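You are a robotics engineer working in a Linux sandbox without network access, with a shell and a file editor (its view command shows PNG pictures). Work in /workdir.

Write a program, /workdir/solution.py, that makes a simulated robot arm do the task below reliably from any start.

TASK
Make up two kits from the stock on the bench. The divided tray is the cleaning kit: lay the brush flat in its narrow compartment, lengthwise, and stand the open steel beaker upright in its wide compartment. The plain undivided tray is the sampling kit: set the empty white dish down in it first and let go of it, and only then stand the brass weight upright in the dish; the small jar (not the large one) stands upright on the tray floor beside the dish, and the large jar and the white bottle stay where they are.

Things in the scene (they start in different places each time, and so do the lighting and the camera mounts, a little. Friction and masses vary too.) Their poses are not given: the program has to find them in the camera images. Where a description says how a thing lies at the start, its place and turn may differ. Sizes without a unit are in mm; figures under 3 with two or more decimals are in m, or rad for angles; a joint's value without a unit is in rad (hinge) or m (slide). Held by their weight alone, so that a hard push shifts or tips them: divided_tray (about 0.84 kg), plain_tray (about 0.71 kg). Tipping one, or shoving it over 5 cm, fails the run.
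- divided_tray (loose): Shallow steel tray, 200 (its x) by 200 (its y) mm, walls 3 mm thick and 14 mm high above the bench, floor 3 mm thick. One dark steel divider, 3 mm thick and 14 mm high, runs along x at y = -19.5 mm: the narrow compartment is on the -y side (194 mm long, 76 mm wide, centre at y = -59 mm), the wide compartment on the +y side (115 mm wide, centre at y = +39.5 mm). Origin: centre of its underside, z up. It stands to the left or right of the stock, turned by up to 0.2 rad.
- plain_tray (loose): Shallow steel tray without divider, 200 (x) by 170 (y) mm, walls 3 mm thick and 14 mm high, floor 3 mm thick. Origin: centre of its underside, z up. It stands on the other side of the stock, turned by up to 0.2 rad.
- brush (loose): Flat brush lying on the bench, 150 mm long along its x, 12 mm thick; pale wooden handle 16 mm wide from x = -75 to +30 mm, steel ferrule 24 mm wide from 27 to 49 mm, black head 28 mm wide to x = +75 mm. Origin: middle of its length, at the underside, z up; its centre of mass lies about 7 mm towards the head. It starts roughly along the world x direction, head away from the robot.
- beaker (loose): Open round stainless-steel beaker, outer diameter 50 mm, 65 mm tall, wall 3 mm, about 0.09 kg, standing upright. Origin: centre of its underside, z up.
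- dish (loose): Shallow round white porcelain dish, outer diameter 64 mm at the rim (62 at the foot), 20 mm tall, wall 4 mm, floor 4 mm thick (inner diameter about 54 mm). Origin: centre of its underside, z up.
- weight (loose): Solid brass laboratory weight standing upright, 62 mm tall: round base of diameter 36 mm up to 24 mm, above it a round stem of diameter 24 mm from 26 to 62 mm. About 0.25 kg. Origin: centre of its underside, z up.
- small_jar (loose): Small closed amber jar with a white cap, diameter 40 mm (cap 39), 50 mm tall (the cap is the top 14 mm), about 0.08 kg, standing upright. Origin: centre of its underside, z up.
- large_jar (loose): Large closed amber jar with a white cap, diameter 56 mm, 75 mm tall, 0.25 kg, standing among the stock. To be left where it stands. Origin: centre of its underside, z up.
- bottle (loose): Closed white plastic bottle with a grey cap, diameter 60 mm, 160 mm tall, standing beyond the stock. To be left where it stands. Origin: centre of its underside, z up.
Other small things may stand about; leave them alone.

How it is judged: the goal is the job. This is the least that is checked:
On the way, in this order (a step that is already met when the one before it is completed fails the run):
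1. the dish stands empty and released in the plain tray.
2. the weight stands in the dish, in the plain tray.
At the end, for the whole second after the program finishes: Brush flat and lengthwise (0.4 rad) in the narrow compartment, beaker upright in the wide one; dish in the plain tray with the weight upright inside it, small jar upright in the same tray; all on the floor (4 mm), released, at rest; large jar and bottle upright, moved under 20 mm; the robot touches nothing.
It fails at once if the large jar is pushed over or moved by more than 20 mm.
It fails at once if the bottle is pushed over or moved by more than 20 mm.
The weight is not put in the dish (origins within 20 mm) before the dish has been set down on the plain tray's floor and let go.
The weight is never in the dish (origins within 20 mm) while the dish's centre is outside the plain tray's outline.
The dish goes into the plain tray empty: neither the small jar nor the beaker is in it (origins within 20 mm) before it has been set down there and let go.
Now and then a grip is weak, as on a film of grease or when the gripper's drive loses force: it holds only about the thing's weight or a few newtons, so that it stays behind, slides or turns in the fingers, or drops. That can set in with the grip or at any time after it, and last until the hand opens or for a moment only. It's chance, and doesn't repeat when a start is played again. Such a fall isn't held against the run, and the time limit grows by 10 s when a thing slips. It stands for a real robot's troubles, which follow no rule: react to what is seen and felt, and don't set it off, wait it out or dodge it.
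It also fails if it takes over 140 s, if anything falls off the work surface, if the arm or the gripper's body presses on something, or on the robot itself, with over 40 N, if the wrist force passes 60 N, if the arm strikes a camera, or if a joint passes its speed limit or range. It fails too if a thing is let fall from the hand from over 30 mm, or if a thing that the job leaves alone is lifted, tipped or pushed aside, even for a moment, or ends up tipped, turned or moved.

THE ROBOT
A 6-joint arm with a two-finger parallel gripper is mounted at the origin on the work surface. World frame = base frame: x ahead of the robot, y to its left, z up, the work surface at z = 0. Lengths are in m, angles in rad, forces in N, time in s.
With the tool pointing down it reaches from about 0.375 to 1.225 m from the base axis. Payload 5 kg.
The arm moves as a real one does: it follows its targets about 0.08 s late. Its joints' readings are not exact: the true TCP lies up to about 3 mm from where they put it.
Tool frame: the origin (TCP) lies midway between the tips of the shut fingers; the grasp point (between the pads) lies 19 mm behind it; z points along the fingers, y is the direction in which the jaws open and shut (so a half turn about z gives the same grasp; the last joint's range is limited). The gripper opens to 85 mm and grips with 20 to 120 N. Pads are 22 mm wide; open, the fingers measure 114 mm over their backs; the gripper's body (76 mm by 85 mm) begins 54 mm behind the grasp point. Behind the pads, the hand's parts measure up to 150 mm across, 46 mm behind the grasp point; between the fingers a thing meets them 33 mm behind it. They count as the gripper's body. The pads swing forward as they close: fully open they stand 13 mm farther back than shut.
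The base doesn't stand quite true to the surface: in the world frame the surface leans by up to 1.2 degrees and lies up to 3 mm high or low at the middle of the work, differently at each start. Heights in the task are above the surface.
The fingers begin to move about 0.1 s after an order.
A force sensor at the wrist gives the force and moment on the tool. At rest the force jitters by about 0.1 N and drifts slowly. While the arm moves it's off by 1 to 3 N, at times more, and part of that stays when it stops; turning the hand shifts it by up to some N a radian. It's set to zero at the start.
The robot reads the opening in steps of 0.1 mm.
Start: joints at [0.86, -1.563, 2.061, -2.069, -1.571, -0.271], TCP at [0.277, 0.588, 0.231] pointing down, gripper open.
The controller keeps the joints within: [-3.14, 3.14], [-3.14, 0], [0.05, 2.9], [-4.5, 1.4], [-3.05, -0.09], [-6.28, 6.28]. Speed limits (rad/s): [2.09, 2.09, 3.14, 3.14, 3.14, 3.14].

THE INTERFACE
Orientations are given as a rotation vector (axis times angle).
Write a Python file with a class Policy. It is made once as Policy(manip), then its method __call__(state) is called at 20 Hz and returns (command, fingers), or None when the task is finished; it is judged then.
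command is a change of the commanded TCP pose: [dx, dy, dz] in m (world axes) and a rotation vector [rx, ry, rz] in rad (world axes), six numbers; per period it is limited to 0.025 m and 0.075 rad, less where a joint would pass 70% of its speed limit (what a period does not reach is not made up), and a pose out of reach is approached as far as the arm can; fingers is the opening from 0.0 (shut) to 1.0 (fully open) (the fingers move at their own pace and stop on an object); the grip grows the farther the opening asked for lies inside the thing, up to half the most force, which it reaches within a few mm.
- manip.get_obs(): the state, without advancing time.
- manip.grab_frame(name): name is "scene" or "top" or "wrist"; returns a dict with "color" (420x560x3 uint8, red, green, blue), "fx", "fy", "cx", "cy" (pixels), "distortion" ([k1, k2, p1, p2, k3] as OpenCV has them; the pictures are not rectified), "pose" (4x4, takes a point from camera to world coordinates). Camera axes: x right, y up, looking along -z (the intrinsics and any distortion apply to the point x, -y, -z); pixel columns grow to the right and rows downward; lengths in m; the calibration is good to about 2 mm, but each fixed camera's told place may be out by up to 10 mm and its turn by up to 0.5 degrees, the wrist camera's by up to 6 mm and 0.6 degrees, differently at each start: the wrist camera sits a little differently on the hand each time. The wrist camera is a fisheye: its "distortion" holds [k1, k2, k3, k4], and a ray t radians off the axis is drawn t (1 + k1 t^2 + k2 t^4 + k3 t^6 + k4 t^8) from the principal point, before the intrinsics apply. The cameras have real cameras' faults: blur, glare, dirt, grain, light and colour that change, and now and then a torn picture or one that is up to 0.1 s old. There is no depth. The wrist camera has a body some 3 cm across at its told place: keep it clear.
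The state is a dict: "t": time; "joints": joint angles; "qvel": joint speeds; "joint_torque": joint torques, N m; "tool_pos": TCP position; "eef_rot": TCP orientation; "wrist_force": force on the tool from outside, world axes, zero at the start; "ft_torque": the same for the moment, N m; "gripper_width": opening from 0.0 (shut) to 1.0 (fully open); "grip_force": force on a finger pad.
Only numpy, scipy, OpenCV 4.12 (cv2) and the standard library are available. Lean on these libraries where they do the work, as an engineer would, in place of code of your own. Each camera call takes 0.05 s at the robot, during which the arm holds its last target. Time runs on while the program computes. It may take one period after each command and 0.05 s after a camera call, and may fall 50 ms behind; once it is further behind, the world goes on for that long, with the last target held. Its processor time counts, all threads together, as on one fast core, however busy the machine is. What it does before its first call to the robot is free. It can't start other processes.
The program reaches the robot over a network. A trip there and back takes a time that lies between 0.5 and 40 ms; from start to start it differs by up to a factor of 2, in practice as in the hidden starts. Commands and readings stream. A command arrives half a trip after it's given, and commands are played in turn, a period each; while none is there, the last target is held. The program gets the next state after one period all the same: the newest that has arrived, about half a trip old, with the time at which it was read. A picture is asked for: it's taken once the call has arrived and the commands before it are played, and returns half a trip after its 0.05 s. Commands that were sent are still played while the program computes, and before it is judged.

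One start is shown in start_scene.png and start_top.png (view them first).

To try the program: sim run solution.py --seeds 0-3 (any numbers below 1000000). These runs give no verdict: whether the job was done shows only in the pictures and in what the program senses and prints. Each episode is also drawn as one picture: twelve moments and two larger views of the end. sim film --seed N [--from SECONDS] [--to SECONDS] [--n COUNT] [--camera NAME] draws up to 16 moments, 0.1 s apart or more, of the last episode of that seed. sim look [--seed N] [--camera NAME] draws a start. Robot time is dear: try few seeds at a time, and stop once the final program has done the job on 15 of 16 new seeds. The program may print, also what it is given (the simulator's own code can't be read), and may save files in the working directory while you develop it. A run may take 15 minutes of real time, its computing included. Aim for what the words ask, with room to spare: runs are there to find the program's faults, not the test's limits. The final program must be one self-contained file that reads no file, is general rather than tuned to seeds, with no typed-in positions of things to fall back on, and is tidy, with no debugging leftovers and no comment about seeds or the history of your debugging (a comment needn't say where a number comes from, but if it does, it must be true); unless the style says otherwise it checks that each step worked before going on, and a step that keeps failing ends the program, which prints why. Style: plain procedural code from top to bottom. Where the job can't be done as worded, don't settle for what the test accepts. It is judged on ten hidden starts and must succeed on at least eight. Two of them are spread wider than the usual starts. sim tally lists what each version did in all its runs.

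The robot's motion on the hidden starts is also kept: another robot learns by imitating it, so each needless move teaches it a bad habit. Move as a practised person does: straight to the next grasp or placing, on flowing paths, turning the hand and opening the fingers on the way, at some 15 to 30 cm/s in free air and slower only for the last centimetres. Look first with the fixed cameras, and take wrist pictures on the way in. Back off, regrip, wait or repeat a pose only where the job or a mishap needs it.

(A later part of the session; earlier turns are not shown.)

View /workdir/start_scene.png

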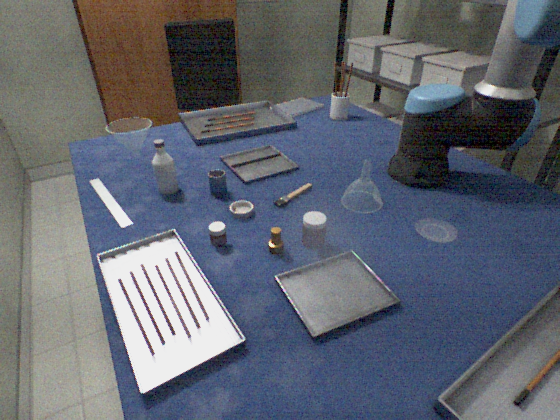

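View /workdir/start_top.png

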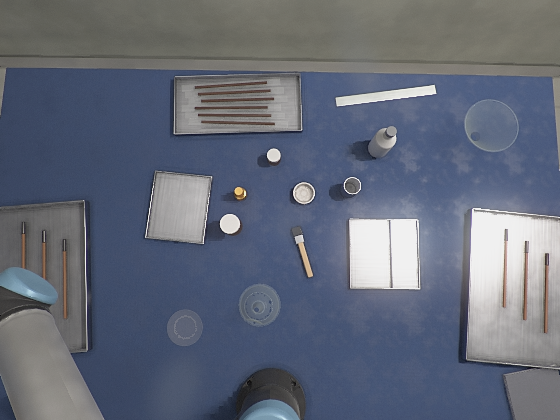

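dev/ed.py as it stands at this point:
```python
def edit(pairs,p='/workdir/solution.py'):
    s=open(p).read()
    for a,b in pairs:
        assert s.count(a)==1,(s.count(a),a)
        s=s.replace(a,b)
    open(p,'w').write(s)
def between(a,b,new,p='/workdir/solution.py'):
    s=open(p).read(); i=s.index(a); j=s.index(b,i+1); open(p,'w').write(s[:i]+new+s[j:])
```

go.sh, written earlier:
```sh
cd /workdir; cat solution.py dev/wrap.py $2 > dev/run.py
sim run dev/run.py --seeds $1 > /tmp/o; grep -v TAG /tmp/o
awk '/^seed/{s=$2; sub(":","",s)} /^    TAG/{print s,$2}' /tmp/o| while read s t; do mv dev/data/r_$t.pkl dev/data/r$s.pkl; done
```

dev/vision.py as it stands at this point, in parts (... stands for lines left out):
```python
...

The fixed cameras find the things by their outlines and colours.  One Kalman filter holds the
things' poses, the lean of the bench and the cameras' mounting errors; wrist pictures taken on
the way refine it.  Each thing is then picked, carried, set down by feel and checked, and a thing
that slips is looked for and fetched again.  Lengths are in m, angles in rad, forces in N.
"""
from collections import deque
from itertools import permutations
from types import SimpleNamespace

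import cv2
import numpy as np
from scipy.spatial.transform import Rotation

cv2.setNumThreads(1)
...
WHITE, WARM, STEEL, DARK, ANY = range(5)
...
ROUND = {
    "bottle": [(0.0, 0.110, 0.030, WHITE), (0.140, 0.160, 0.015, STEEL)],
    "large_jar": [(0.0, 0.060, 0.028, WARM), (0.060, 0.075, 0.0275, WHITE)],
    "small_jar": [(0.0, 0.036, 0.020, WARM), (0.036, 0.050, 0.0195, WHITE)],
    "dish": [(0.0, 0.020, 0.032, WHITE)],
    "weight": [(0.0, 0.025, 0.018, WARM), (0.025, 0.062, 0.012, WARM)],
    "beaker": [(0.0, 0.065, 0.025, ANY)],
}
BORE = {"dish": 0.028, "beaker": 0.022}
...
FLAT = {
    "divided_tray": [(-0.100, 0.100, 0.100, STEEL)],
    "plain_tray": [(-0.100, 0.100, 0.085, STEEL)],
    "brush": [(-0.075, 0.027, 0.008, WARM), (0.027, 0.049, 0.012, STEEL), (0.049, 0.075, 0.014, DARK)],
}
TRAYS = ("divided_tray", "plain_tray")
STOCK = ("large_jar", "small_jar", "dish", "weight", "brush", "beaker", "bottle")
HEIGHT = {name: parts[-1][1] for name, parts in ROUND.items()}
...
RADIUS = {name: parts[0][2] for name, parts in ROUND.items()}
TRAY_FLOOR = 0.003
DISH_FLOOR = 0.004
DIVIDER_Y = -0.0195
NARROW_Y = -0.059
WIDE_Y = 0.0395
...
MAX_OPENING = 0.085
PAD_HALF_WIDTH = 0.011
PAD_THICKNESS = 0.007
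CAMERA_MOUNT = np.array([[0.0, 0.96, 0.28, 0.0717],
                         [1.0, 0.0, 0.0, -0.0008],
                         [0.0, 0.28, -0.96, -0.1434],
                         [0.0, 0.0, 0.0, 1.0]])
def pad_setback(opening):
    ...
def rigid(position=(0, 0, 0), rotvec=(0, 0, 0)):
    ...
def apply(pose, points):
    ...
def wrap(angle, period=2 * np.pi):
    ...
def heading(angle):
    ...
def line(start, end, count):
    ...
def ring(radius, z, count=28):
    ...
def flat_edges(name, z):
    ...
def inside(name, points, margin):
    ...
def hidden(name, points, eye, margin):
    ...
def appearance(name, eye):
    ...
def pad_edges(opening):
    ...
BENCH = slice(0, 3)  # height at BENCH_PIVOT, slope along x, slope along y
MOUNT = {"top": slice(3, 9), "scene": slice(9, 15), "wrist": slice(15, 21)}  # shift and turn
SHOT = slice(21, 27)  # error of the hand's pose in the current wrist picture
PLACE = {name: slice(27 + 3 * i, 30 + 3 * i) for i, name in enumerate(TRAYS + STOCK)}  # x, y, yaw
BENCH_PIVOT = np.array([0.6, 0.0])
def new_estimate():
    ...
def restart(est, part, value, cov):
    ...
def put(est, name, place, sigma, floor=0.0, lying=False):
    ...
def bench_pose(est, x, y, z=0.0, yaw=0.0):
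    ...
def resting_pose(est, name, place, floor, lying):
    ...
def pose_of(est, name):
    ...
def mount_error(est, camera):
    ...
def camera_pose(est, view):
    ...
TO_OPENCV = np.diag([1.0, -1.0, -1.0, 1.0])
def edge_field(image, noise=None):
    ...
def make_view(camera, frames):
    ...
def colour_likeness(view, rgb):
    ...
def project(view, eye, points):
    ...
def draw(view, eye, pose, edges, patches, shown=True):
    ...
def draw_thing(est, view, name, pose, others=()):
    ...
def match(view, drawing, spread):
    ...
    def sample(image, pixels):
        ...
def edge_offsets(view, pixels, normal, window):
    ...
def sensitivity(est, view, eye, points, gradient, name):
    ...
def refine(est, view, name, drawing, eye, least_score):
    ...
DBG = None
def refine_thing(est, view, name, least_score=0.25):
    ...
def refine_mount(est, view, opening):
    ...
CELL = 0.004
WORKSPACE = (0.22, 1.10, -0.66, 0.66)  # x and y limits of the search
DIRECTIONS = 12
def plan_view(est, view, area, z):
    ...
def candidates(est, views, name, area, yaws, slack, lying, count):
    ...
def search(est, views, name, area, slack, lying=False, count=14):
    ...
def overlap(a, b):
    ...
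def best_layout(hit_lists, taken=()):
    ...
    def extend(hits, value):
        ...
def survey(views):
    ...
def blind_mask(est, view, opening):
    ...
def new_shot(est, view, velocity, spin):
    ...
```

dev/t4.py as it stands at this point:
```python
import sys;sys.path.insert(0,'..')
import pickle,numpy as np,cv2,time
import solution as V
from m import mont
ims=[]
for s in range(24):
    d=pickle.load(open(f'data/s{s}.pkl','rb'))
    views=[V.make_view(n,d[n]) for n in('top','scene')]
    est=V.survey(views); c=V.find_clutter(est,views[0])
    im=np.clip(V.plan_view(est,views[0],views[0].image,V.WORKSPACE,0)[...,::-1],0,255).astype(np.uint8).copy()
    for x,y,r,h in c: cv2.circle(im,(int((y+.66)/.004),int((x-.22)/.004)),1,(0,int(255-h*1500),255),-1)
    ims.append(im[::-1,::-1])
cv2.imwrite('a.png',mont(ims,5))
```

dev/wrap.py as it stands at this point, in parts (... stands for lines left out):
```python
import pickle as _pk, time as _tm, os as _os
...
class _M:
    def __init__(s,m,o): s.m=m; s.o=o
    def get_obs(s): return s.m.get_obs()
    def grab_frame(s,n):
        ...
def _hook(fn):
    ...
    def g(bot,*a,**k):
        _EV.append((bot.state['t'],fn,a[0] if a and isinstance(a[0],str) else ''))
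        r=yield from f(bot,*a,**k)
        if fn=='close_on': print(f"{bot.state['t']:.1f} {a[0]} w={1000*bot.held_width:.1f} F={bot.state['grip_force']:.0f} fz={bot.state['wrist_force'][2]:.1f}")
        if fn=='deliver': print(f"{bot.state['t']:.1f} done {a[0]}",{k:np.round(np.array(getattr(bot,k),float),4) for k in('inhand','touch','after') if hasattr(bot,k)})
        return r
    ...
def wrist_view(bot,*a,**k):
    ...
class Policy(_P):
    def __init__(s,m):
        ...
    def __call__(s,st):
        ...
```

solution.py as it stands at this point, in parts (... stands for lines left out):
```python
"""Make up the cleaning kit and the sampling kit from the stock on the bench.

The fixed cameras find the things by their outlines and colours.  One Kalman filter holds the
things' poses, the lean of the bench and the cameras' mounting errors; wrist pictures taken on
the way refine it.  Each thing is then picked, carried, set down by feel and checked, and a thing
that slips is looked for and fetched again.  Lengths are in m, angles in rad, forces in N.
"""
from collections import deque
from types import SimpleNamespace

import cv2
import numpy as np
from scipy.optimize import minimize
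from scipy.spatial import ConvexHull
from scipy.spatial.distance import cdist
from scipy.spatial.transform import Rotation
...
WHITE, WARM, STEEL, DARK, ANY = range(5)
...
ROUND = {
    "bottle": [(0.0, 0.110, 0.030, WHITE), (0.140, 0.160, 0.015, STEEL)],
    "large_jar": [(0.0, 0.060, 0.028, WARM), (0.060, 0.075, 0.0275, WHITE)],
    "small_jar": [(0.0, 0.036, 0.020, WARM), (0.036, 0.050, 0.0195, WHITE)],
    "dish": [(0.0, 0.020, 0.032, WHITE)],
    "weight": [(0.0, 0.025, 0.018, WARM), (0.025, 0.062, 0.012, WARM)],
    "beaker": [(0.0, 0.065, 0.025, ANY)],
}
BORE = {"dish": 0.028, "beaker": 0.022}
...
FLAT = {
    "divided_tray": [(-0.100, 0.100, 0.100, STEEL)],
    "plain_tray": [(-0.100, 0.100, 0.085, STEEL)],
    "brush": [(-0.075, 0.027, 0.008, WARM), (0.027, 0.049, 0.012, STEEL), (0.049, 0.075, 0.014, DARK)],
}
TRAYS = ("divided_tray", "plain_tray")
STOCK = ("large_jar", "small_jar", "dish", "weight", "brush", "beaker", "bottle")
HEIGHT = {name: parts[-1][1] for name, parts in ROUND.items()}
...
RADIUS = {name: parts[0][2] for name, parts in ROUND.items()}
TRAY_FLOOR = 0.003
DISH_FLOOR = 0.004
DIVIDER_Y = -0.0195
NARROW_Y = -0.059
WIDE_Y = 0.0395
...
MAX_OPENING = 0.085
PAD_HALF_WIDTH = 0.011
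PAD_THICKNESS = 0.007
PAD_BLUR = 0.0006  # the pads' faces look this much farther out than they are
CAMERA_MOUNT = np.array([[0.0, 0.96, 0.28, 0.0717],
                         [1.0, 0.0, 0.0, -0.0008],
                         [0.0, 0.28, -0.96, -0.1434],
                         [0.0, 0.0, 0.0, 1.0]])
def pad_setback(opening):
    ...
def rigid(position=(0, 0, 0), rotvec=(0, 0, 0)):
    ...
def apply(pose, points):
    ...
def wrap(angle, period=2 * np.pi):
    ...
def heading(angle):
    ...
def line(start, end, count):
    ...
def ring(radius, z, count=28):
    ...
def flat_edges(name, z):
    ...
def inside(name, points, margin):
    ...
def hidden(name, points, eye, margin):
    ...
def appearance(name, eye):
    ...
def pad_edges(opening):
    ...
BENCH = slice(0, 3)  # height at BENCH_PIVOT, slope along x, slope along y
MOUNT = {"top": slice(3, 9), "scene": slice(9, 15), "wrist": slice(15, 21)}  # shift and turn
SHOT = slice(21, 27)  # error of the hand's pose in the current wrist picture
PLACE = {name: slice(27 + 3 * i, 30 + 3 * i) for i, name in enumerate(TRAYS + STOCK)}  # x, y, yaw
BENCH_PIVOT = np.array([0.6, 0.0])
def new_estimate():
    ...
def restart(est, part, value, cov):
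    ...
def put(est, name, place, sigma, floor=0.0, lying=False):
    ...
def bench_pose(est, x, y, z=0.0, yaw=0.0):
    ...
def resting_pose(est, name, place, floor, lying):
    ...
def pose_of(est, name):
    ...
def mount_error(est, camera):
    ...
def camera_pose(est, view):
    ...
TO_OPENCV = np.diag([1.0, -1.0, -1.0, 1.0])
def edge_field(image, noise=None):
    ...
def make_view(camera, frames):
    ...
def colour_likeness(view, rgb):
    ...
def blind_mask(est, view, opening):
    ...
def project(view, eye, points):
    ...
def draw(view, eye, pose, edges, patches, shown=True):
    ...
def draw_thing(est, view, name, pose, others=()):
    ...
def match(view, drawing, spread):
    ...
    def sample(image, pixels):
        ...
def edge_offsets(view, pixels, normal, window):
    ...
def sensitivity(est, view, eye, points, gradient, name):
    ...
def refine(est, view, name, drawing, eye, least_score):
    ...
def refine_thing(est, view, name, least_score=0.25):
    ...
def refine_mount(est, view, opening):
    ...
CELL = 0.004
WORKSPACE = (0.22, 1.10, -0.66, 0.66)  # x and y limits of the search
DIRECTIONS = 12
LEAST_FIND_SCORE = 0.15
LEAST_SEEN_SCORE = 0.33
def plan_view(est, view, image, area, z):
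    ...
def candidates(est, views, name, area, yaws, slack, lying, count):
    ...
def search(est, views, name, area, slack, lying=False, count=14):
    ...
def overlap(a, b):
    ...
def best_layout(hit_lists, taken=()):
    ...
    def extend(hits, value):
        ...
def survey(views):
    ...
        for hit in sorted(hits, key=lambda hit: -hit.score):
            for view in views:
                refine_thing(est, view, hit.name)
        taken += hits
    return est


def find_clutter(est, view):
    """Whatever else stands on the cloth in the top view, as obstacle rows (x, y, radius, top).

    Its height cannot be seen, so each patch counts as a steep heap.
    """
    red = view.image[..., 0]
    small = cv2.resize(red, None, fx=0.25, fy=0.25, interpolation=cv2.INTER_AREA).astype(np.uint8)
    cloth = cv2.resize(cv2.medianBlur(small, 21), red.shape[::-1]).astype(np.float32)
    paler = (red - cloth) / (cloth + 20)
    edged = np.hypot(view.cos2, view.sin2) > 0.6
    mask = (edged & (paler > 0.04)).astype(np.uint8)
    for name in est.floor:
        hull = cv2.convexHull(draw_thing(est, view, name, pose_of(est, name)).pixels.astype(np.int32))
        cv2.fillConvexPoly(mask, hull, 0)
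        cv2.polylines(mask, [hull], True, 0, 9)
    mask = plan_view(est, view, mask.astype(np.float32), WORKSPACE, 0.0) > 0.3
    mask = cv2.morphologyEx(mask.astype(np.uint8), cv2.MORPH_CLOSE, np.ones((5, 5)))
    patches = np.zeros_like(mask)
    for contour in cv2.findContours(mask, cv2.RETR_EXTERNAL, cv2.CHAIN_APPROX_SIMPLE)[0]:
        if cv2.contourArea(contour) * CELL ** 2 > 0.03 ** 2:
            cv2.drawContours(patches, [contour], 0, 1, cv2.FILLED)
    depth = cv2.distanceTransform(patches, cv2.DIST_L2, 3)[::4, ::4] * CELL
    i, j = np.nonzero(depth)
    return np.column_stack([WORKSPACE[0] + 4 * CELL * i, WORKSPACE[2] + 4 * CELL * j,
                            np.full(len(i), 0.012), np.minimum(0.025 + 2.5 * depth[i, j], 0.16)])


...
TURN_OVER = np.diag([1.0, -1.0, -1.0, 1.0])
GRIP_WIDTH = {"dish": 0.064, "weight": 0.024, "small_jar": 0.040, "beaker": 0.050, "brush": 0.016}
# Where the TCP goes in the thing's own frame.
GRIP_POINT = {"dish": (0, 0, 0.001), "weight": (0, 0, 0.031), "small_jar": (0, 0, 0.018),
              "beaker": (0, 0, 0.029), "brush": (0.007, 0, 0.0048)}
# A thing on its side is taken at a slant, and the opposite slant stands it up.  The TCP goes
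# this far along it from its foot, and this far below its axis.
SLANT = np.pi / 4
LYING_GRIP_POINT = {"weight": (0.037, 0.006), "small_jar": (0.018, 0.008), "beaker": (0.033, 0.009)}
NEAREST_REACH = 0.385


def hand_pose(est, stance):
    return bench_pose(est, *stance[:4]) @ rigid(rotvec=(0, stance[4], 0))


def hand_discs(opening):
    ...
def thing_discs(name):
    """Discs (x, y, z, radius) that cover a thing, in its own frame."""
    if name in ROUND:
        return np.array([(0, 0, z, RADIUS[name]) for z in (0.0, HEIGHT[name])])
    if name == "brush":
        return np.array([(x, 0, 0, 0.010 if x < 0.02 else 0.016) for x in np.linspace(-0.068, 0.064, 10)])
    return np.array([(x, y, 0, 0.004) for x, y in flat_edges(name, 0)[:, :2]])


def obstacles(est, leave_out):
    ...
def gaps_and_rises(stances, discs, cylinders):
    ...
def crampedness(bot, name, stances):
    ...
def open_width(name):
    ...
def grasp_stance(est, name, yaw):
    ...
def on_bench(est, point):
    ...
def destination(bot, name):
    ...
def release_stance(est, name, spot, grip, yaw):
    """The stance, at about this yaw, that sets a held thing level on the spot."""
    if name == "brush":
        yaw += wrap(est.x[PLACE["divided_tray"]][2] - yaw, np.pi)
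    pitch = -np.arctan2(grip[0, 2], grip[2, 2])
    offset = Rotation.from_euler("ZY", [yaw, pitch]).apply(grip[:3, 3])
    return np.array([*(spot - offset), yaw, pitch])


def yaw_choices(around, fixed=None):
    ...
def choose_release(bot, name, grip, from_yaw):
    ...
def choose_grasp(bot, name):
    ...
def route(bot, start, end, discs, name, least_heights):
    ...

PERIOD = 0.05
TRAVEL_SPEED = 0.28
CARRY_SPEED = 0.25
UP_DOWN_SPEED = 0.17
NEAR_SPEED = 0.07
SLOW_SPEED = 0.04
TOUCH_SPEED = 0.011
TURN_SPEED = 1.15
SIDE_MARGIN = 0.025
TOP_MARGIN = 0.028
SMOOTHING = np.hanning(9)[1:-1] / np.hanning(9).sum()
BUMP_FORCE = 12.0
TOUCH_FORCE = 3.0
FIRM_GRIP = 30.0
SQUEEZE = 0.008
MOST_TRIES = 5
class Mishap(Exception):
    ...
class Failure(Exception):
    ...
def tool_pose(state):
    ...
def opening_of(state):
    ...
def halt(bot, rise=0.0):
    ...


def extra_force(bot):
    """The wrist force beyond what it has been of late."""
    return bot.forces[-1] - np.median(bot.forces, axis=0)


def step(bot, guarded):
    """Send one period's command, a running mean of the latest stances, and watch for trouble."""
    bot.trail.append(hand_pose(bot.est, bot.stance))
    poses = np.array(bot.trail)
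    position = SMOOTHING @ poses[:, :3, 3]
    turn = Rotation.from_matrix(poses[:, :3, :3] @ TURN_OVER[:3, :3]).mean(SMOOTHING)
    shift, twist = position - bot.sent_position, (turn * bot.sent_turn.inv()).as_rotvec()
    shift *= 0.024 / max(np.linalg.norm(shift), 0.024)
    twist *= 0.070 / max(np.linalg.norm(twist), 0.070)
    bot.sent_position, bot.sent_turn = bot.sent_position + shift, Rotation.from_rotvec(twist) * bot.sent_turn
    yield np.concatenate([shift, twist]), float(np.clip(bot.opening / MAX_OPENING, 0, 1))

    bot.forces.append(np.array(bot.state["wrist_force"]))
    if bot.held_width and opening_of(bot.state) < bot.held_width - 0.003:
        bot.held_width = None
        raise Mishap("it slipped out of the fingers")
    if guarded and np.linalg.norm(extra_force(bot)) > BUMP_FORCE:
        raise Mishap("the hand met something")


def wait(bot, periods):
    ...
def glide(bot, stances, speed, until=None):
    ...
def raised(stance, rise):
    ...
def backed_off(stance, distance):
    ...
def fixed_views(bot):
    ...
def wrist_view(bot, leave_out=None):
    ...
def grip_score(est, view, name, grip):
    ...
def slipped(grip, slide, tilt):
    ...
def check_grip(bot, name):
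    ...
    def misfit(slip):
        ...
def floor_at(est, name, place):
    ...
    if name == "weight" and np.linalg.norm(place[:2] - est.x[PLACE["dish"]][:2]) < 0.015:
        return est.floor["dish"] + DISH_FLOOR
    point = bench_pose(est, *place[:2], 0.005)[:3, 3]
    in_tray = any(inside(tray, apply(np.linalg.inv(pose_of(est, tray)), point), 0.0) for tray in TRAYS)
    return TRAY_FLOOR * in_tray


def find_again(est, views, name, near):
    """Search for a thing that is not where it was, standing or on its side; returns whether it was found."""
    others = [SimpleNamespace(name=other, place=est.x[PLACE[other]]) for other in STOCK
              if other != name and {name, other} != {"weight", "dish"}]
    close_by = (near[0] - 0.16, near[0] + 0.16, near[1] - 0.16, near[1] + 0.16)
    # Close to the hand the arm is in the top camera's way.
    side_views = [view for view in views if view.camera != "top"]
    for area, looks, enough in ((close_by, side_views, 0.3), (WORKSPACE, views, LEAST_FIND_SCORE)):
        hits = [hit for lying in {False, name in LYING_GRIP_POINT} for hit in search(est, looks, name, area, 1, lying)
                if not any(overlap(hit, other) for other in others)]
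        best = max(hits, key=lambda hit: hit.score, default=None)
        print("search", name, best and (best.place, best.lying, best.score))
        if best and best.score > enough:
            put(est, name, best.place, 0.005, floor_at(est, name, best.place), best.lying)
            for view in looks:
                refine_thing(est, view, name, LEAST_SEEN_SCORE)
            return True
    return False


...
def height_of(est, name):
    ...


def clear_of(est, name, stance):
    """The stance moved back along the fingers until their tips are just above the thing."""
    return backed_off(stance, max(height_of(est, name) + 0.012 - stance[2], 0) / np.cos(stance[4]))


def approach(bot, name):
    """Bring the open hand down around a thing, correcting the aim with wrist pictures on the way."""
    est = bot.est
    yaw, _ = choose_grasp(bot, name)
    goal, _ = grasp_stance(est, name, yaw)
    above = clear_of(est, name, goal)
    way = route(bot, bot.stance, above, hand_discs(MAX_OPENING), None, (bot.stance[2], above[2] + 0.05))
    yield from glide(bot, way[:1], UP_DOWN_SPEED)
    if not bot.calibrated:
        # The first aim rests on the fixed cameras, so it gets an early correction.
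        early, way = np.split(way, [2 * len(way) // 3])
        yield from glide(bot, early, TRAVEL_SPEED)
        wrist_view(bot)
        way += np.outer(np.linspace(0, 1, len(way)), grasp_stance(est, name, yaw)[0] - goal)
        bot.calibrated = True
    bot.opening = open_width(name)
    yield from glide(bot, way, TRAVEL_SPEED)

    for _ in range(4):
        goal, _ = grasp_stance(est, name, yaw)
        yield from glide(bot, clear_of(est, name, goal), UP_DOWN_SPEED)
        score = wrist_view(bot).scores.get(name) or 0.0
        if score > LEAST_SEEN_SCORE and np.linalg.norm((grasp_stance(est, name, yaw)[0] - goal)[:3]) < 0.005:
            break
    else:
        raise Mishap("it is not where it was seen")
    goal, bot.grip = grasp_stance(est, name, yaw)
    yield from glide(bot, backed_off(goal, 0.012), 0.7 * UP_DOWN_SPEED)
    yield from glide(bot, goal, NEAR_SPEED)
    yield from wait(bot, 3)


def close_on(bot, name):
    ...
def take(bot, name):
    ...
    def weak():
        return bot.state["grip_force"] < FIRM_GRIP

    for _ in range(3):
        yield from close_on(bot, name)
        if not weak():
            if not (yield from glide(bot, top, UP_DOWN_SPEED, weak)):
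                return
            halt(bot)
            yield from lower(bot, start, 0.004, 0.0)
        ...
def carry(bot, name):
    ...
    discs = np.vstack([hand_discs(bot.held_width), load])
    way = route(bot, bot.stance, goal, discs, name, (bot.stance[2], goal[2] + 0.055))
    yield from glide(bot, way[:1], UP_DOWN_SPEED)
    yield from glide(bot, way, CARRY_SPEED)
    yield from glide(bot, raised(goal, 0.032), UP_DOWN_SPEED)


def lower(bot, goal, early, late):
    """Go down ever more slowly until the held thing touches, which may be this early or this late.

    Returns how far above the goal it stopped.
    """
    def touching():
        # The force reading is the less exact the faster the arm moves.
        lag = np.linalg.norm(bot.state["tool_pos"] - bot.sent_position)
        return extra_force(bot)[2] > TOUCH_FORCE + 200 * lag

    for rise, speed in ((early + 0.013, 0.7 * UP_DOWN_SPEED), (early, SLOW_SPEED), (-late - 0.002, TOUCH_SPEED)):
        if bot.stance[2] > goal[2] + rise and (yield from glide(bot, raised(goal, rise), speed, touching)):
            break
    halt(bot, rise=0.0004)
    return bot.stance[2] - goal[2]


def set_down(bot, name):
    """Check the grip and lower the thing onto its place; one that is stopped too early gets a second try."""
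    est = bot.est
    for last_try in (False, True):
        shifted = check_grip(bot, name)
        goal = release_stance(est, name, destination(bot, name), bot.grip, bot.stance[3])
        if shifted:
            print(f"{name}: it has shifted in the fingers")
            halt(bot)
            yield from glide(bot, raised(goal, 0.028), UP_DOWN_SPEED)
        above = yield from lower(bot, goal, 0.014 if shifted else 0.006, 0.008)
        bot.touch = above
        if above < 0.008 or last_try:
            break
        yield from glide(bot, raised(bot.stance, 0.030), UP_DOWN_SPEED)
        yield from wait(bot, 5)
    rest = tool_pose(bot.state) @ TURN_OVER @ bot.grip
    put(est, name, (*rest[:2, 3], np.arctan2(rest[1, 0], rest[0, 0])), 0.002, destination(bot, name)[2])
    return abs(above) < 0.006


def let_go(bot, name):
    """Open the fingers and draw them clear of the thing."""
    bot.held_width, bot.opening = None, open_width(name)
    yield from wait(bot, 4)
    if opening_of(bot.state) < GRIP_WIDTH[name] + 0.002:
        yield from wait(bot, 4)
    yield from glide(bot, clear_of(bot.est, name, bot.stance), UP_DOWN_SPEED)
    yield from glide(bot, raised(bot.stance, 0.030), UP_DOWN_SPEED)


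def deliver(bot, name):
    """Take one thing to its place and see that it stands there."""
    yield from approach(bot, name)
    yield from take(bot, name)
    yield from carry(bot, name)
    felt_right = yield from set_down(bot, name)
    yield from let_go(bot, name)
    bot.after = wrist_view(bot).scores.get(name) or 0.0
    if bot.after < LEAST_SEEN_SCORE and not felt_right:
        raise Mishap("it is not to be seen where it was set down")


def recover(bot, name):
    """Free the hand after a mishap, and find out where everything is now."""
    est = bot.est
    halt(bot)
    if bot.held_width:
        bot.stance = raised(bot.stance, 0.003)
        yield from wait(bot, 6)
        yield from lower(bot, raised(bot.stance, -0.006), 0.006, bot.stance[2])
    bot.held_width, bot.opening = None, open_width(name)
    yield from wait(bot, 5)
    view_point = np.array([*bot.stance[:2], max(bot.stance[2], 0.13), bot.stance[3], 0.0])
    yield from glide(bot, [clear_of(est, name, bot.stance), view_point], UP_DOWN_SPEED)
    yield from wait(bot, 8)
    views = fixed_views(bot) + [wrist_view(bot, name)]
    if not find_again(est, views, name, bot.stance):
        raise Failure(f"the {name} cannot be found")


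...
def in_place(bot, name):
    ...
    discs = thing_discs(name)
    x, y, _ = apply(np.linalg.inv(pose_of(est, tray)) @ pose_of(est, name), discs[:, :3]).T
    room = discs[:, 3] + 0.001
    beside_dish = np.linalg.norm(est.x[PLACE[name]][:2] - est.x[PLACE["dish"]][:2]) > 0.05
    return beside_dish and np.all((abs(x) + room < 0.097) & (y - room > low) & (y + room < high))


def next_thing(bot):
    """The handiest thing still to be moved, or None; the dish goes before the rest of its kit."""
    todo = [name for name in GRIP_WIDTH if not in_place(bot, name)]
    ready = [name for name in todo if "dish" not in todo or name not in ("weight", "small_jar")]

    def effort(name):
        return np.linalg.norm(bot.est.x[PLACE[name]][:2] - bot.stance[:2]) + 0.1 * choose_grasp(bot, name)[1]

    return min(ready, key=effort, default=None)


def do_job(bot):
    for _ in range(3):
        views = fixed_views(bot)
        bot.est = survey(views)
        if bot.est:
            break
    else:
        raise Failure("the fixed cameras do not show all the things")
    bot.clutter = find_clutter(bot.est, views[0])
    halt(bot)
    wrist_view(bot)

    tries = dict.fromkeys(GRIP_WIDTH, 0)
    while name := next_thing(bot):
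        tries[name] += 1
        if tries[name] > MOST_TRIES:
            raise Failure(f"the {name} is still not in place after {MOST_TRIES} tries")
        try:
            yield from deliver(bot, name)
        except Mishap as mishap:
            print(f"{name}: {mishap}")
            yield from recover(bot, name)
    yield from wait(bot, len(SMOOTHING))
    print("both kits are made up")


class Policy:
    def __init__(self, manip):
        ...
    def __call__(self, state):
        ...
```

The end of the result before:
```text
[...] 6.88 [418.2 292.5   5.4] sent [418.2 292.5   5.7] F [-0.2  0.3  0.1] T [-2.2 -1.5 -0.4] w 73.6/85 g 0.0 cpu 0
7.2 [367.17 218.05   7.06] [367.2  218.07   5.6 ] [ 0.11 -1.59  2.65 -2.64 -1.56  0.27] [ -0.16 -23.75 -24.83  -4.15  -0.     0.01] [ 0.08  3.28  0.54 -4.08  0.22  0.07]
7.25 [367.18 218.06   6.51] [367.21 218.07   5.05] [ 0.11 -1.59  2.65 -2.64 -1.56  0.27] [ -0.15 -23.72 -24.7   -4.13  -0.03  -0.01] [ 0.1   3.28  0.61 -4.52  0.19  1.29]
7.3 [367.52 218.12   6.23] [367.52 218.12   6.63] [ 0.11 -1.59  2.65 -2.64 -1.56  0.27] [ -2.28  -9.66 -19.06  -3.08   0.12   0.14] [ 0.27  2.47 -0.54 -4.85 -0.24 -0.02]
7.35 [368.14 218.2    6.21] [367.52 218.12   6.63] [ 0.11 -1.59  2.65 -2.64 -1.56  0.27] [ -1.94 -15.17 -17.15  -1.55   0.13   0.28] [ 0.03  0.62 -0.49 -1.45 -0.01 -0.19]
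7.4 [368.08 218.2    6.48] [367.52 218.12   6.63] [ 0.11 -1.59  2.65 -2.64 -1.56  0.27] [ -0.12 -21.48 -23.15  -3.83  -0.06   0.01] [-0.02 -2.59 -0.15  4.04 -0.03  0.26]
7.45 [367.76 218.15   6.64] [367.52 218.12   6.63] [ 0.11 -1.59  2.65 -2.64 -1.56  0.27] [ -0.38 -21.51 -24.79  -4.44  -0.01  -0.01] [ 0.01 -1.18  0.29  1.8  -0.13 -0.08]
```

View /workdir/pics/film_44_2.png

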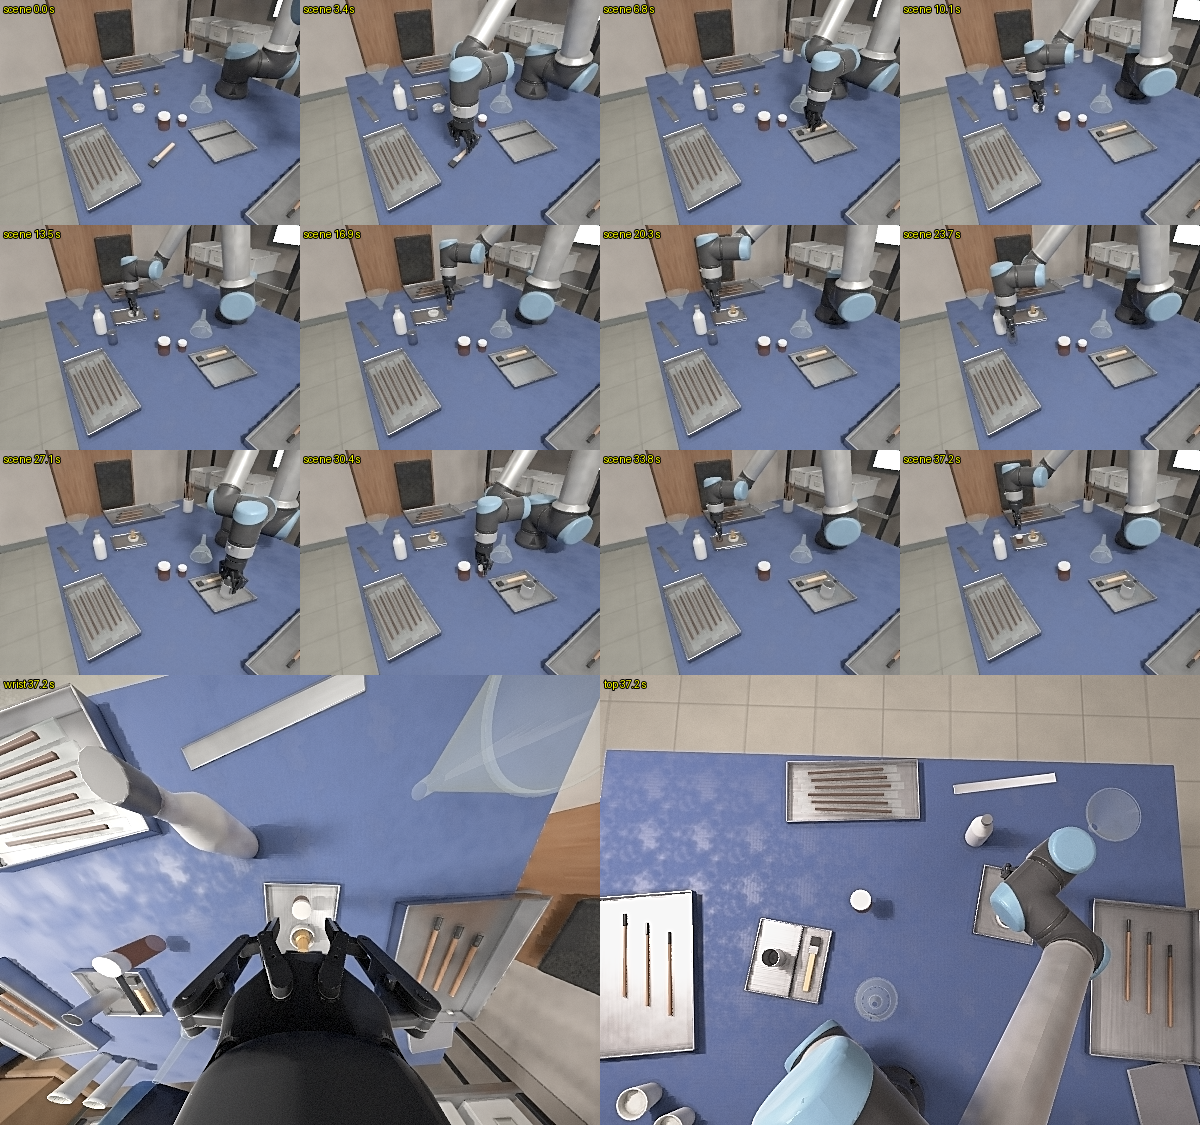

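```bash
cd /workdir/dev; python3 - <<'E'
from ed import *
edit([("from types import","from itertools import permutations\nfrom types import"),
("TOUCH_SPEED = 0.011\n","TOUCH_SPEED = 0.02  # per metre of reach, as the arm is stiffer close to its base\n"),
("NEAREST_REACH = 0.385\n","# The brush lands one end first, so that it gives in the pads instead of jarring the wrist.\nBRUSH_LANDING_TILT = 0.05\nNEAREST_REACH = 0.385\n"),
('''    if name == "brush":
        yaw += wrap(est.x[PLACE["divided_tray"]][2] - yaw, np.pi)
    pitch = -np.arctan2(grip[0, 2], grip[2, 2])
''','''    pitch = np.clip(-np.arctan2(grip[0, 2], grip[2, 2]), -1.1 * SLANT, 1.1 * SLANT)
    if name == "brush":
        yaw += wrap(est.x[PLACE["divided_tray"]][2] - yaw, np.pi)
        pitch += BRUSH_LANDING_TILT
        spot = spot + (0, 0, 0.075 * BRUSH_LANDING_TILT)
'''),
("def approach(bot, name):","def approach(bot, name, attempt):"),
('''            break
    else:
        raise Mishap("it is not where it was seen")
    goal, bot.grip = grasp_stance(est, name, yaw)
    yield from glide(bot, backed_off(goal, 0.012), 0.7 * UP_DOWN_SPEED)
    yield from glide(bot, goal, NEAR_SPEED)
    yield from wait(bot, 3)
''','''            break
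    else:
        # Glare may hide it from the wrist; by the third attempt the other cameras have confirmed it.
        if attempt < 3:
            raise Mishap("it is not where it was seen")
    goal, bot.grip = grasp_stance(est, name, yaw)
    if attempt == 1:
        yield from glide(bot, backed_off(goal, 0.012), 0.7 * UP_DOWN_SPEED)
        yield from glide(bot, goal, NEAR_SPEED)
        yield from wait(bot, 3)
    else:
        # After a mishap it may lean on something, so the fingers feel their way.
        yield from glide(bot, backed_off(goal, 0.016), SLOW_SPEED)
        if (yield from glide(bot, goal, 0.4 * SLOW_SPEED, lambda: touching(bot))):
            halt(bot, rise=0.002)
        yield from wait(bot, 3)
'''),
("def deliver(bot, name):","def deliver(bot, name, attempt):"),("yield from approach(bot, name)","yield from approach(bot, name, attempt)"),
("yield from lower(bot, start, 0.004, 0.0)","yield from lower(bot, start, 0.002, 0.0)"),
("def step(bot, guarded):",'''def touching(bot):
    """Whether something pushes the hand up; the force reading is the less exact the faster the arm moves."""
    lag = np.linalg.norm(bot.state["tool_pos"] - bot.sent_position)
    return extra_force(bot)[2] > TOUCH_FORCE + 200 * lag


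def step(bot, guarded):'''),
('''    bot.after = wrist_view(bot).scores.get(name) or 0.0
    if bot.after < LEAST_SEEN_SCORE and not felt_right:
        raise Mishap("it is not to be seen where it was set down")
''','''    bot.after = wrist_view(bot).scores.get(name) or 0.0
    if bot.after < LEAST_SEEN_SCORE:
        # Steel and glare can hide it, so a touch at the right height counts unless it shows up elsewhere.
        views = yield from look_around(bot, name)
        if not (find_again(bot.est, views, name, bot.stance) or felt_right):
            raise Mishap("it is not to be seen where it was set down")
'''),
("yield from deliver(bot, name)","yield from deliver(bot, name, tries[name])"),
])
between("def lower(","def let_go",'''def lower(bot, goal, early, late):
    """Go down ever more slowly until the held thing touches, which may be this early or this late.

    Returns how far above the goal it stopped.
    """
    creep = TOUCH_SPEED * np.linalg.norm(goal[:2])
    for rise, speed in ((early + 0.016, 0.7 * UP_DOWN_SPEED), (early + 0.005, SLOW_SPEED), (early, 1.8 * creep),
                        (-late - 0.002, creep)):
        if bot.stance[2] > goal[2] + rise:
            if (yield from glide(bot, raised(goal, rise), speed, lambda: touching(bot))):
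                break
    halt(bot, rise=0.0004)
    return bot.stance[2] - goal[2]


def set_down(bot, name):
    """Check the grip and lower the thing onto its place; returns whether it touched at the right height."""
    est = bot.est
    for last_try in (False, True):
        doubt = 0.004 * check_grip(bot, name)
        goal = release_stance(est, name, destination(bot, name), bot.grip, bot.stance[3])
        if bot.stance[2] < goal[2] + 0.021 or abs(goal[4] - bot.stance[4]) > 0.1:
            print(f"{name}: it has shifted in the fingers")
            halt(bot)
            yield from glide(bot, raised(goal, 0.030), UP_DOWN_SPEED)
        above = yield from lower(bot, goal, 0.005 + doubt, 0.008 + doubt)
        bot.touch = above
        if above < 0.010 or last_try:
            break
        print(f"{name}: it touched {1000 * above:.0f} mm early")
        yield from glide(bot, raised(bot.stance, 0.030), UP_DOWN_SPEED)
        yield from wait(bot, 5)
    rest = tool_pose(bot.state) @ TURN_OVER @ bot.grip
    put(est, name, (*rest[:2, 3], np.arctan2(rest[1, 0], rest[0, 0])), 0.002, destination(bot, name)[2])
    return abs(above) < 0.007


''')
between("def find_again(","# ------",'''def find_again(est, views, name, near=None):
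    """Search for a thing, standing or on its side, near a place or everywhere; returns whether it was found."""
    area, enough = WORKSPACE, LEAST_FIND_SCORE
    if near is not None:
        area, enough = (near[0] - 0.16, near[0] + 0.16, near[1] - 0.16, near[1] + 0.16), 0.3
        views = [view for view in views if view.camera != "top"]  # the arm is in its way
    others = [SimpleNamespace(name=other, place=est.x[PLACE[other]]) for other in STOCK
              if other != name and {name, other} != {"weight", "dish"}]
    hits = [hit for lying in {False, name in LYING_GRIP_POINT} for hit in search(est, views, name, area, 1, lying)
            if not any(overlap(hit, other) for other in others)]
    best = max(hits, key=lambda hit: hit.score, default=None)
    print("search", name, [(np.round(h.place, 3), h.lying, round(float(h.score), 2)) for h in sorted(hits, key=lambda h: -h.score)[:4]])
    if best is None or best.score < enough:
        return False
    put(est, name, best.place, 0.005, floor_at(est, name, best.place), best.lying)
    for view in views:
        refine_thing(est, view, name, LEAST_SEEN_SCORE)
    return True


''')
between("def recover(","# ------",'''def look_around(bot, name):
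    """Rise to where the wrist camera has a wide view, and take pictures with all cameras."""
    view_point = np.array([*bot.stance[:2], max(bot.stance[2], 0.13), bot.stance[3], 0.0])
    yield from glide(bot, view_point, UP_DOWN_SPEED)
    yield from wait(bot, len(SMOOTHING))
    return fixed_views(bot) + [wrist_view(bot, name)]


def recover(bot, name):
    """Free the hand after a mishap, and find the thing and whatever it may have knocked."""
    est = bot.est
    halt(bot, rise=0.002)
    if bot.held_width:
        yield from wait(bot, 6)
        yield from lower(bot, raised(bot.stance, -0.002), 0.0, bot.stance[2])
    yield from let_go(bot, name)
    for other in GRIP_WIDTH:
        est.cov[PLACE[other], PLACE[other]] += np.diag([0.003, 0.003, 0.03]) ** 2
    views = yield from look_around(bot, name)
    if not (find_again(est, views, name, bot.stance) or find_again(est, views, name)):
        raise Failure(f"the {name} cannot be found")
    for other, score in views[-1].scores.items():
        if other in GRIP_WIDTH and score is not None and score < LEAST_SEEN_SCORE:
            find_again(est, views, other, est.x[PLACE[other]].copy())


''')
between("def next_thing(","def do_job",'''def next_thing(bot):
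    """The first thing of the shortest round, or None; the dish goes before the rest of its kit."""
    todo = [name for name in GRIP_WIDTH if not in_place(bot, name)]
    if not todo:
        return None
    sources = {name: bot.est.x[PLACE[name]][:2] for name in todo}
    targets = {name: destination(bot, name)[:2] for name in todo}
    if "dish" in todo:
        targets["weight"] = targets["dish"]
    awkward = {name: 0.05 * choose_grasp(bot, name)[1] for name in todo}

    def effort(order):
        if "dish" in order and {"weight", "small_jar"} & set(order[:order.index("dish")]):
            return np.inf
        starts = [bot.stance[:2]] + [targets[name] for name in order[:-1]]
        return awkward[order[0]] + sum(math.dist(start, sources[name]) for start, name in zip(starts, order))

    return min(permutations(todo), key=effort)[0]


''')
edit([("from collections import deque","import math\nfrom collections import deque")])
between("def find_clutter(","# ------",'''def stands_out(est, view):
    """Where a view shows sharp edges paler than the cloth, apart from the known things, as a plan."""
    red = view.image[..., 0]
    small = cv2.resize(red, None, fx=0.25, fy=0.25, interpolation=cv2.INTER_AREA).astype(np.uint8)
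    cloth = cv2.resize(cv2.medianBlur(small, 21), red.shape[::-1]).astype(np.float32)
    mask = ((np.hypot(view.cos2, view.sin2) > 0.6) & (red - cloth > 0.04 * (cloth + 20))).astype(np.uint8)
    for name in est.floor:
        pixels = draw_thing(est, view, name, pose_of(est, name)).pixels
        if len(pixels):
            hull = cv2.convexHull(pixels.astype(np.int32))
            cv2.fillConvexPoly(mask, hull, 0)
            cv2.polylines(mask, [hull], True, 0, 9)
    return (plan_view(est, view, mask.astype(np.float32), WORKSPACE, 0.0) > 0.3).astype(np.uint8)


def find_clutter(est, views):
    """Whatever else stands on the bench, as obstacle rows (x, y, radius, top).

    A patch of the top view counts if the scene view shows it too, which sheen on the cloth does not.
    Its height is not measured: it is taken for a steep heap.
    """
    from_above, from_aside = (stands_out(est, view) for view in views)
    from_above = cv2.morphologyEx(from_above, cv2.MORPH_CLOSE, np.ones((5, 5)))
    patches = np.zeros_like(from_above)
    for contour in cv2.findContours(from_above, cv2.RETR_EXTERNAL, cv2.CHAIN_APPROX_SIMPLE)[0]:
        area = cv2.contourArea(contour) * CELL ** 2
        if area > 0.03 ** 2:
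            patch = cv2.drawContours(np.zeros_like(patches), [contour], 0, 1, cv2.FILLED)
            if area > 0.08 ** 2 or from_aside[patch > 0].mean() > 0.08:
                patches |= patch
    depth = cv2.distanceTransform(patches, cv2.DIST_L2, 3)[::4, ::4] * CELL
    i, j = np.nonzero(depth)
    return np.column_stack([WORKSPACE[0] + 4 * CELL * i, WORKSPACE[2] + 4 * CELL * j,
                            np.full(len(i), 0.012), np.minimum(0.025 + 2.5 * depth[i, j], 0.16)])


''')
edit([("find_clutter(bot.est, views[0])","find_clutter(bot.est, views)")])
E
sed -i 's/find_clutter(est,views\[0\])/find_clutter(est,views)/' t4.py; OMP_NUM_THREADS=1 python3 t4.py; sed -i "s/np.round(np.array(getattr(bot,k),float),4)/np.round(np.array(getattr(bot,k),float),4).tolist()/" wrap.py; bash go.sh 5-12 | grep -v drawn
```

View /workdir/dev/a.png

```text
seed 5: ran (34.77 s, 0.53 s of it while the program computed)
  peaks (forces smoothed over 0.04 s; joint_speed as a share of its limit): {'wrist_N': 17.8, 'joint_speed': 0.35}
  printed:
    3.8 dish w=61.6 F=65 fz=-0.3
    6.9 done dish {'inhand': [0.7106, 0.7808, 0.003, 0.0], 'touch': 0.0016, 'after': 0.67}
    9.3 small_jar w=37.1 F=60 fz=-0.4
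    12.2 done small_jar {'inhand': [0.7522, 0.7522, 0.0, 0.0], 'touch': 0.0027, 'after': 0.6967}
    14.7 beaker w=49.0 F=62 fz=-0.9
    18.9 done beaker {'inhand': [0.7933, 0.7933, 0.0, 0.0], 'touch': -0.0023, 'after': 0.5707}
    22.1 brush w=13.8 F=59 fz=1.4
    25.7 done brush {'inhand': [0.7161, 0.7426, 0.003, 0.0], 'touch': -0.0028, 'after': 0.5538}
    28.4 weight w=21.7 F=59 fz=0.3
    33.0 done weight {'inhand': [0.515, 0.6542, 0.006, 0.0], 'touch': -0.0034, 'after': 0.5811}
    both kits are made up
seed 6: ran (43.46 s, 0.57 s of it while the program computed)
  peaks (forces smoothed over 0.04 s; joint_speed as a share of its limit): {'wrist_N': 16.08, 'joint_speed': 0.32}
  printed:
    4.6 beaker w=47.8 F=62 fz=-1.1
    8.5 done beaker {'inhand': [0.7037, 0.7037, 0.0, 0.0], 'touch': -0.0005, 'after': 0.5454}
    11.6 brush w=14.1 F=59 fz=2.6
    15.6 done brush {'inhand': [0.5583, 0.5785, -0.003, 0.0], 'touch': -0.0033, 'after': 0.6012}
    20.0 dish w=60.1 F=65 fz=-0.6
    23.6 done dish {'inhand': [0.5006, 0.5124, 0.003, 0.0], 'touch': 0.0018, 'after': 0.3786}
    27.6 weight w=21.8 F=59 fz=0.2
    32.6 done weight {'inhand': [0.4759, 0.4789, 0.003, 0.0], 'touch': 0.0031, 'after': 0.3668}
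    36.6 small_jar w=37.1 F=60 fz=-0.6
    41.6 done small_jar {'inhand': [0.7489, 0.7606, 0.003, 0.0], 'touch': 0.0029, 'after': 0.4817}
    both kits are made up
seed 7: ran (38.48 s, 0.55 s of it while the program computed)
  peaks (forces smoothed over 0.04 s; joint_speed as a share of its limit): {'wrist_N': 18.35, 'joint_speed': 0.43}
  printed:
    4.1 dish w=61.2 F=65 fz=-0.2
    7.1 done dish {'inhand': [0.6539, 0.6539, 0.0, 0.0], 'touch': 0.0016, 'after': 0.7245}
    9.5 beaker w=49.3 F=62 fz=-0.9
    15.0 done beaker {'inhand': [0.7178, 0.7178, 0.0, 0.0], 'touch': -0.002, 'after': 0.498}
    17.1 brush w=14.1 F=59 fz=1.9
    20.8 done brush {'inhand': [0.6104, 0.6104, 0.0, 0.0], 'touch': -0.0021, 'after': 0.6693}
    23.9 weight w=21.8 F=59 fz=0.0
    28.4 done weight {'inhand': [0.6577, 0.7162, 0.003, 0.0], 'touch': 0.002, 'after': 0.6241}
    31.9 small_jar w=37.1 F=60 fz=-1.0
    36.7 done small_jar {'inhand': [0.7487, 0.7487, 0.0, 0.0], 'touch': 0.0005, 'after': 0.7278}
    both kits are made up
seed 8: ran (39.58 s, 0.52 s of it while the program computed)
  peaks (forces smoothed over 0.04 s; joint_speed as a share of its limit): {'wrist_N': 16.74, 'joint_speed': 0.32}
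  printed:
    5.3 dish w=60.8 F=65 fz=-0.8
    9.3 done dish {'inhand': [0.2965, 0.4265, 0.006, 0.0], 'touch': -0.003, 'after': 0.3531}
    11.9 small_jar w=37.0 F=60 fz=-0.6
    15.4 done small_jar {'inhand': [0.3849, 0.4113, 0.003, 0.0], 'touch': 0.0009, 'after': 0.3476}
    18.0 brush w=13.8 F=59 fz=1.3
    brush: it has shifted in the fingers
    23.1 done brush {'inhand': [0.4623, 0.6709, 0.006, 0.0], 'touch': -0.0042, 'after': 0.6669}
    25.9 beaker w=48.3 F=62 fz=-1.0
    30.5 done beaker {'inhand': [0.5371, 0.6945, 0.006, 0.0], 'touch': -0.0014, 'after': 0.4713}
    32.9 weight w=21.7 F=59 fz=-0.0
    37.8 done weight {'inhand': [0.5056, 0.608, 0.003, 0.0], 'touch': 0.0035, 'after': 0.4479}
    both kits are made up
seed 9: ran (39.84 s, 0.52 s of it while the program computed)
  peaks (forces smoothed over 0.04 s; joint_speed as a share of its limit): {'wrist_N': 16.56, 'joint_speed': 0.28}
  printed:
    4.7 beaker w=48.1 F=62 fz=-0.9
    8.6 done beaker {'inhand': [0.714, 0.714, 0.0, 0.0], 'touch': 0.0047, 'after': 0.6616}
    10.7 dish w=60.2 F=64 fz=-1.1
    15.4 done dish {'inhand': [0.6172, 0.6172, 0.0, 0.0], 'touch': -0.0, 'after': 0.6532}
    18.4 weight w=21.8 F=59 fz=0.2
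    weight: the grip is weak, taking it afresh
    19.5 weight w=21.8 F=59 fz=1.1
    23.6 done weight {'inhand': [0.4949, 0.5196, 0.003, 0.0], 'touch': 0.0005, 'after': 0.5918}
    26.8 small_jar w=37.1 F=60 fz=-0.6
    30.9 done small_jar {'inhand': [0.5974, 0.6183, 0.003, 0.0], 'touch': 0.0009, 'after': 0.6611}
    33.2 brush w=13.9 F=59 fz=1.7
    38.0 done brush {'inhand': [0.6246, 0.6246, 0.0, 0.0], 'touch': 0.0001, 'after': 0.7004}
    both kits are made up
seed 10: ran (36.62 s, 0.48 s of it while the program computed)
  peaks (forces smoothed over 0.04 s; joint_speed as a share of its limit): {'wrist_N': 19.24, 'joint_speed': 0.41}
  printed:
    4.9 dish w=61.0 F=65 fz=-0.1
    8.5 done dish {'inhand': [0.5532, 0.5532, 0.0, 0.0], 'touch': 0.0009, 'after': 0.6259}
    10.9 beaker w=48.6 F=62 fz=-0.9
    15.2 done beaker {'inhand': [0.6398, 0.7292, -0.003, 0.0], 'touch': 0.0012, 'after': 0.6224}
    17.8 small_jar w=37.2 F=60 fz=-0.9
    22.1 done small_jar {'inhand': [0.7864, 0.8489, -0.003, 0.0], 'touch': -0.0012, 'after': 0.6658}
    24.1 brush w=14.1 F=59 fz=2.7
    28.4 done brush {'inhand': [0.6354, 0.6354, 0.0, 0.0], 'touch': -0.0017, 'after': 0.6541}
    30.9 weight w=21.8 F=59 fz=0.3
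    34.8 done weight {'inhand': [0.4744, 0.5387, 0.003, 0.0], 'touch': -0.0008, 'after': 0.5358}
    both kits are made up
seed 11: stopped at 5.36 s: the force at the wrist passed 60 N (5.36 s, 0.55 s of it while the program computed)
  peaks (forces smoothed over 0.04 s; joint_speed as a share of its limit): {'wrist_N': 60.01, 'joint_speed': 0.32}
seed 12: ran (40.16 s, 0.54 s of it while the program computed)
  peaks (forces smoothed over 0.04 s; joint_speed as a share of its limit): {'wrist_N': 19.04, 'joint_speed': 0.3}
  printed:
    4.7 beaker w=48.2 F=62 fz=-0.6
    9.2 done beaker {'inhand': [0.7108, 0.8047, -0.003, 0.0], 'touch': 0.0006, 'after': 0.5822}
    11.8 brush w=14.2 F=60 fz=5.2
    15.3 done brush {'inhand': [0.7204, 0.7206, -0.003, 0.0], 'touch': 0.0012, 'after': 0.6251}
    19.0 dish w=61.5 F=65 fz=-0.0
    24.1 done dish {'inhand': [0.5573, 0.579, -0.003, 0.0], 'touch': -0.0011, 'after': 0.6167}
    27.1 small_jar w=37.1 F=60 fz=-0.6
    31.5 done small_jar {'inhand': [0.7449, 0.7449, 0.0, 0.0], 'touch': -0.0024, 'after': 0.569}
    34.3 weight w=21.8 F=59 fz=0.5
    38.3 done weight {'inhand': [0.614, 0.6211, 0.003, 0.0], 'touch': 0.0003, 'after': 0.6025}
    both kits are made up
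8 run
```

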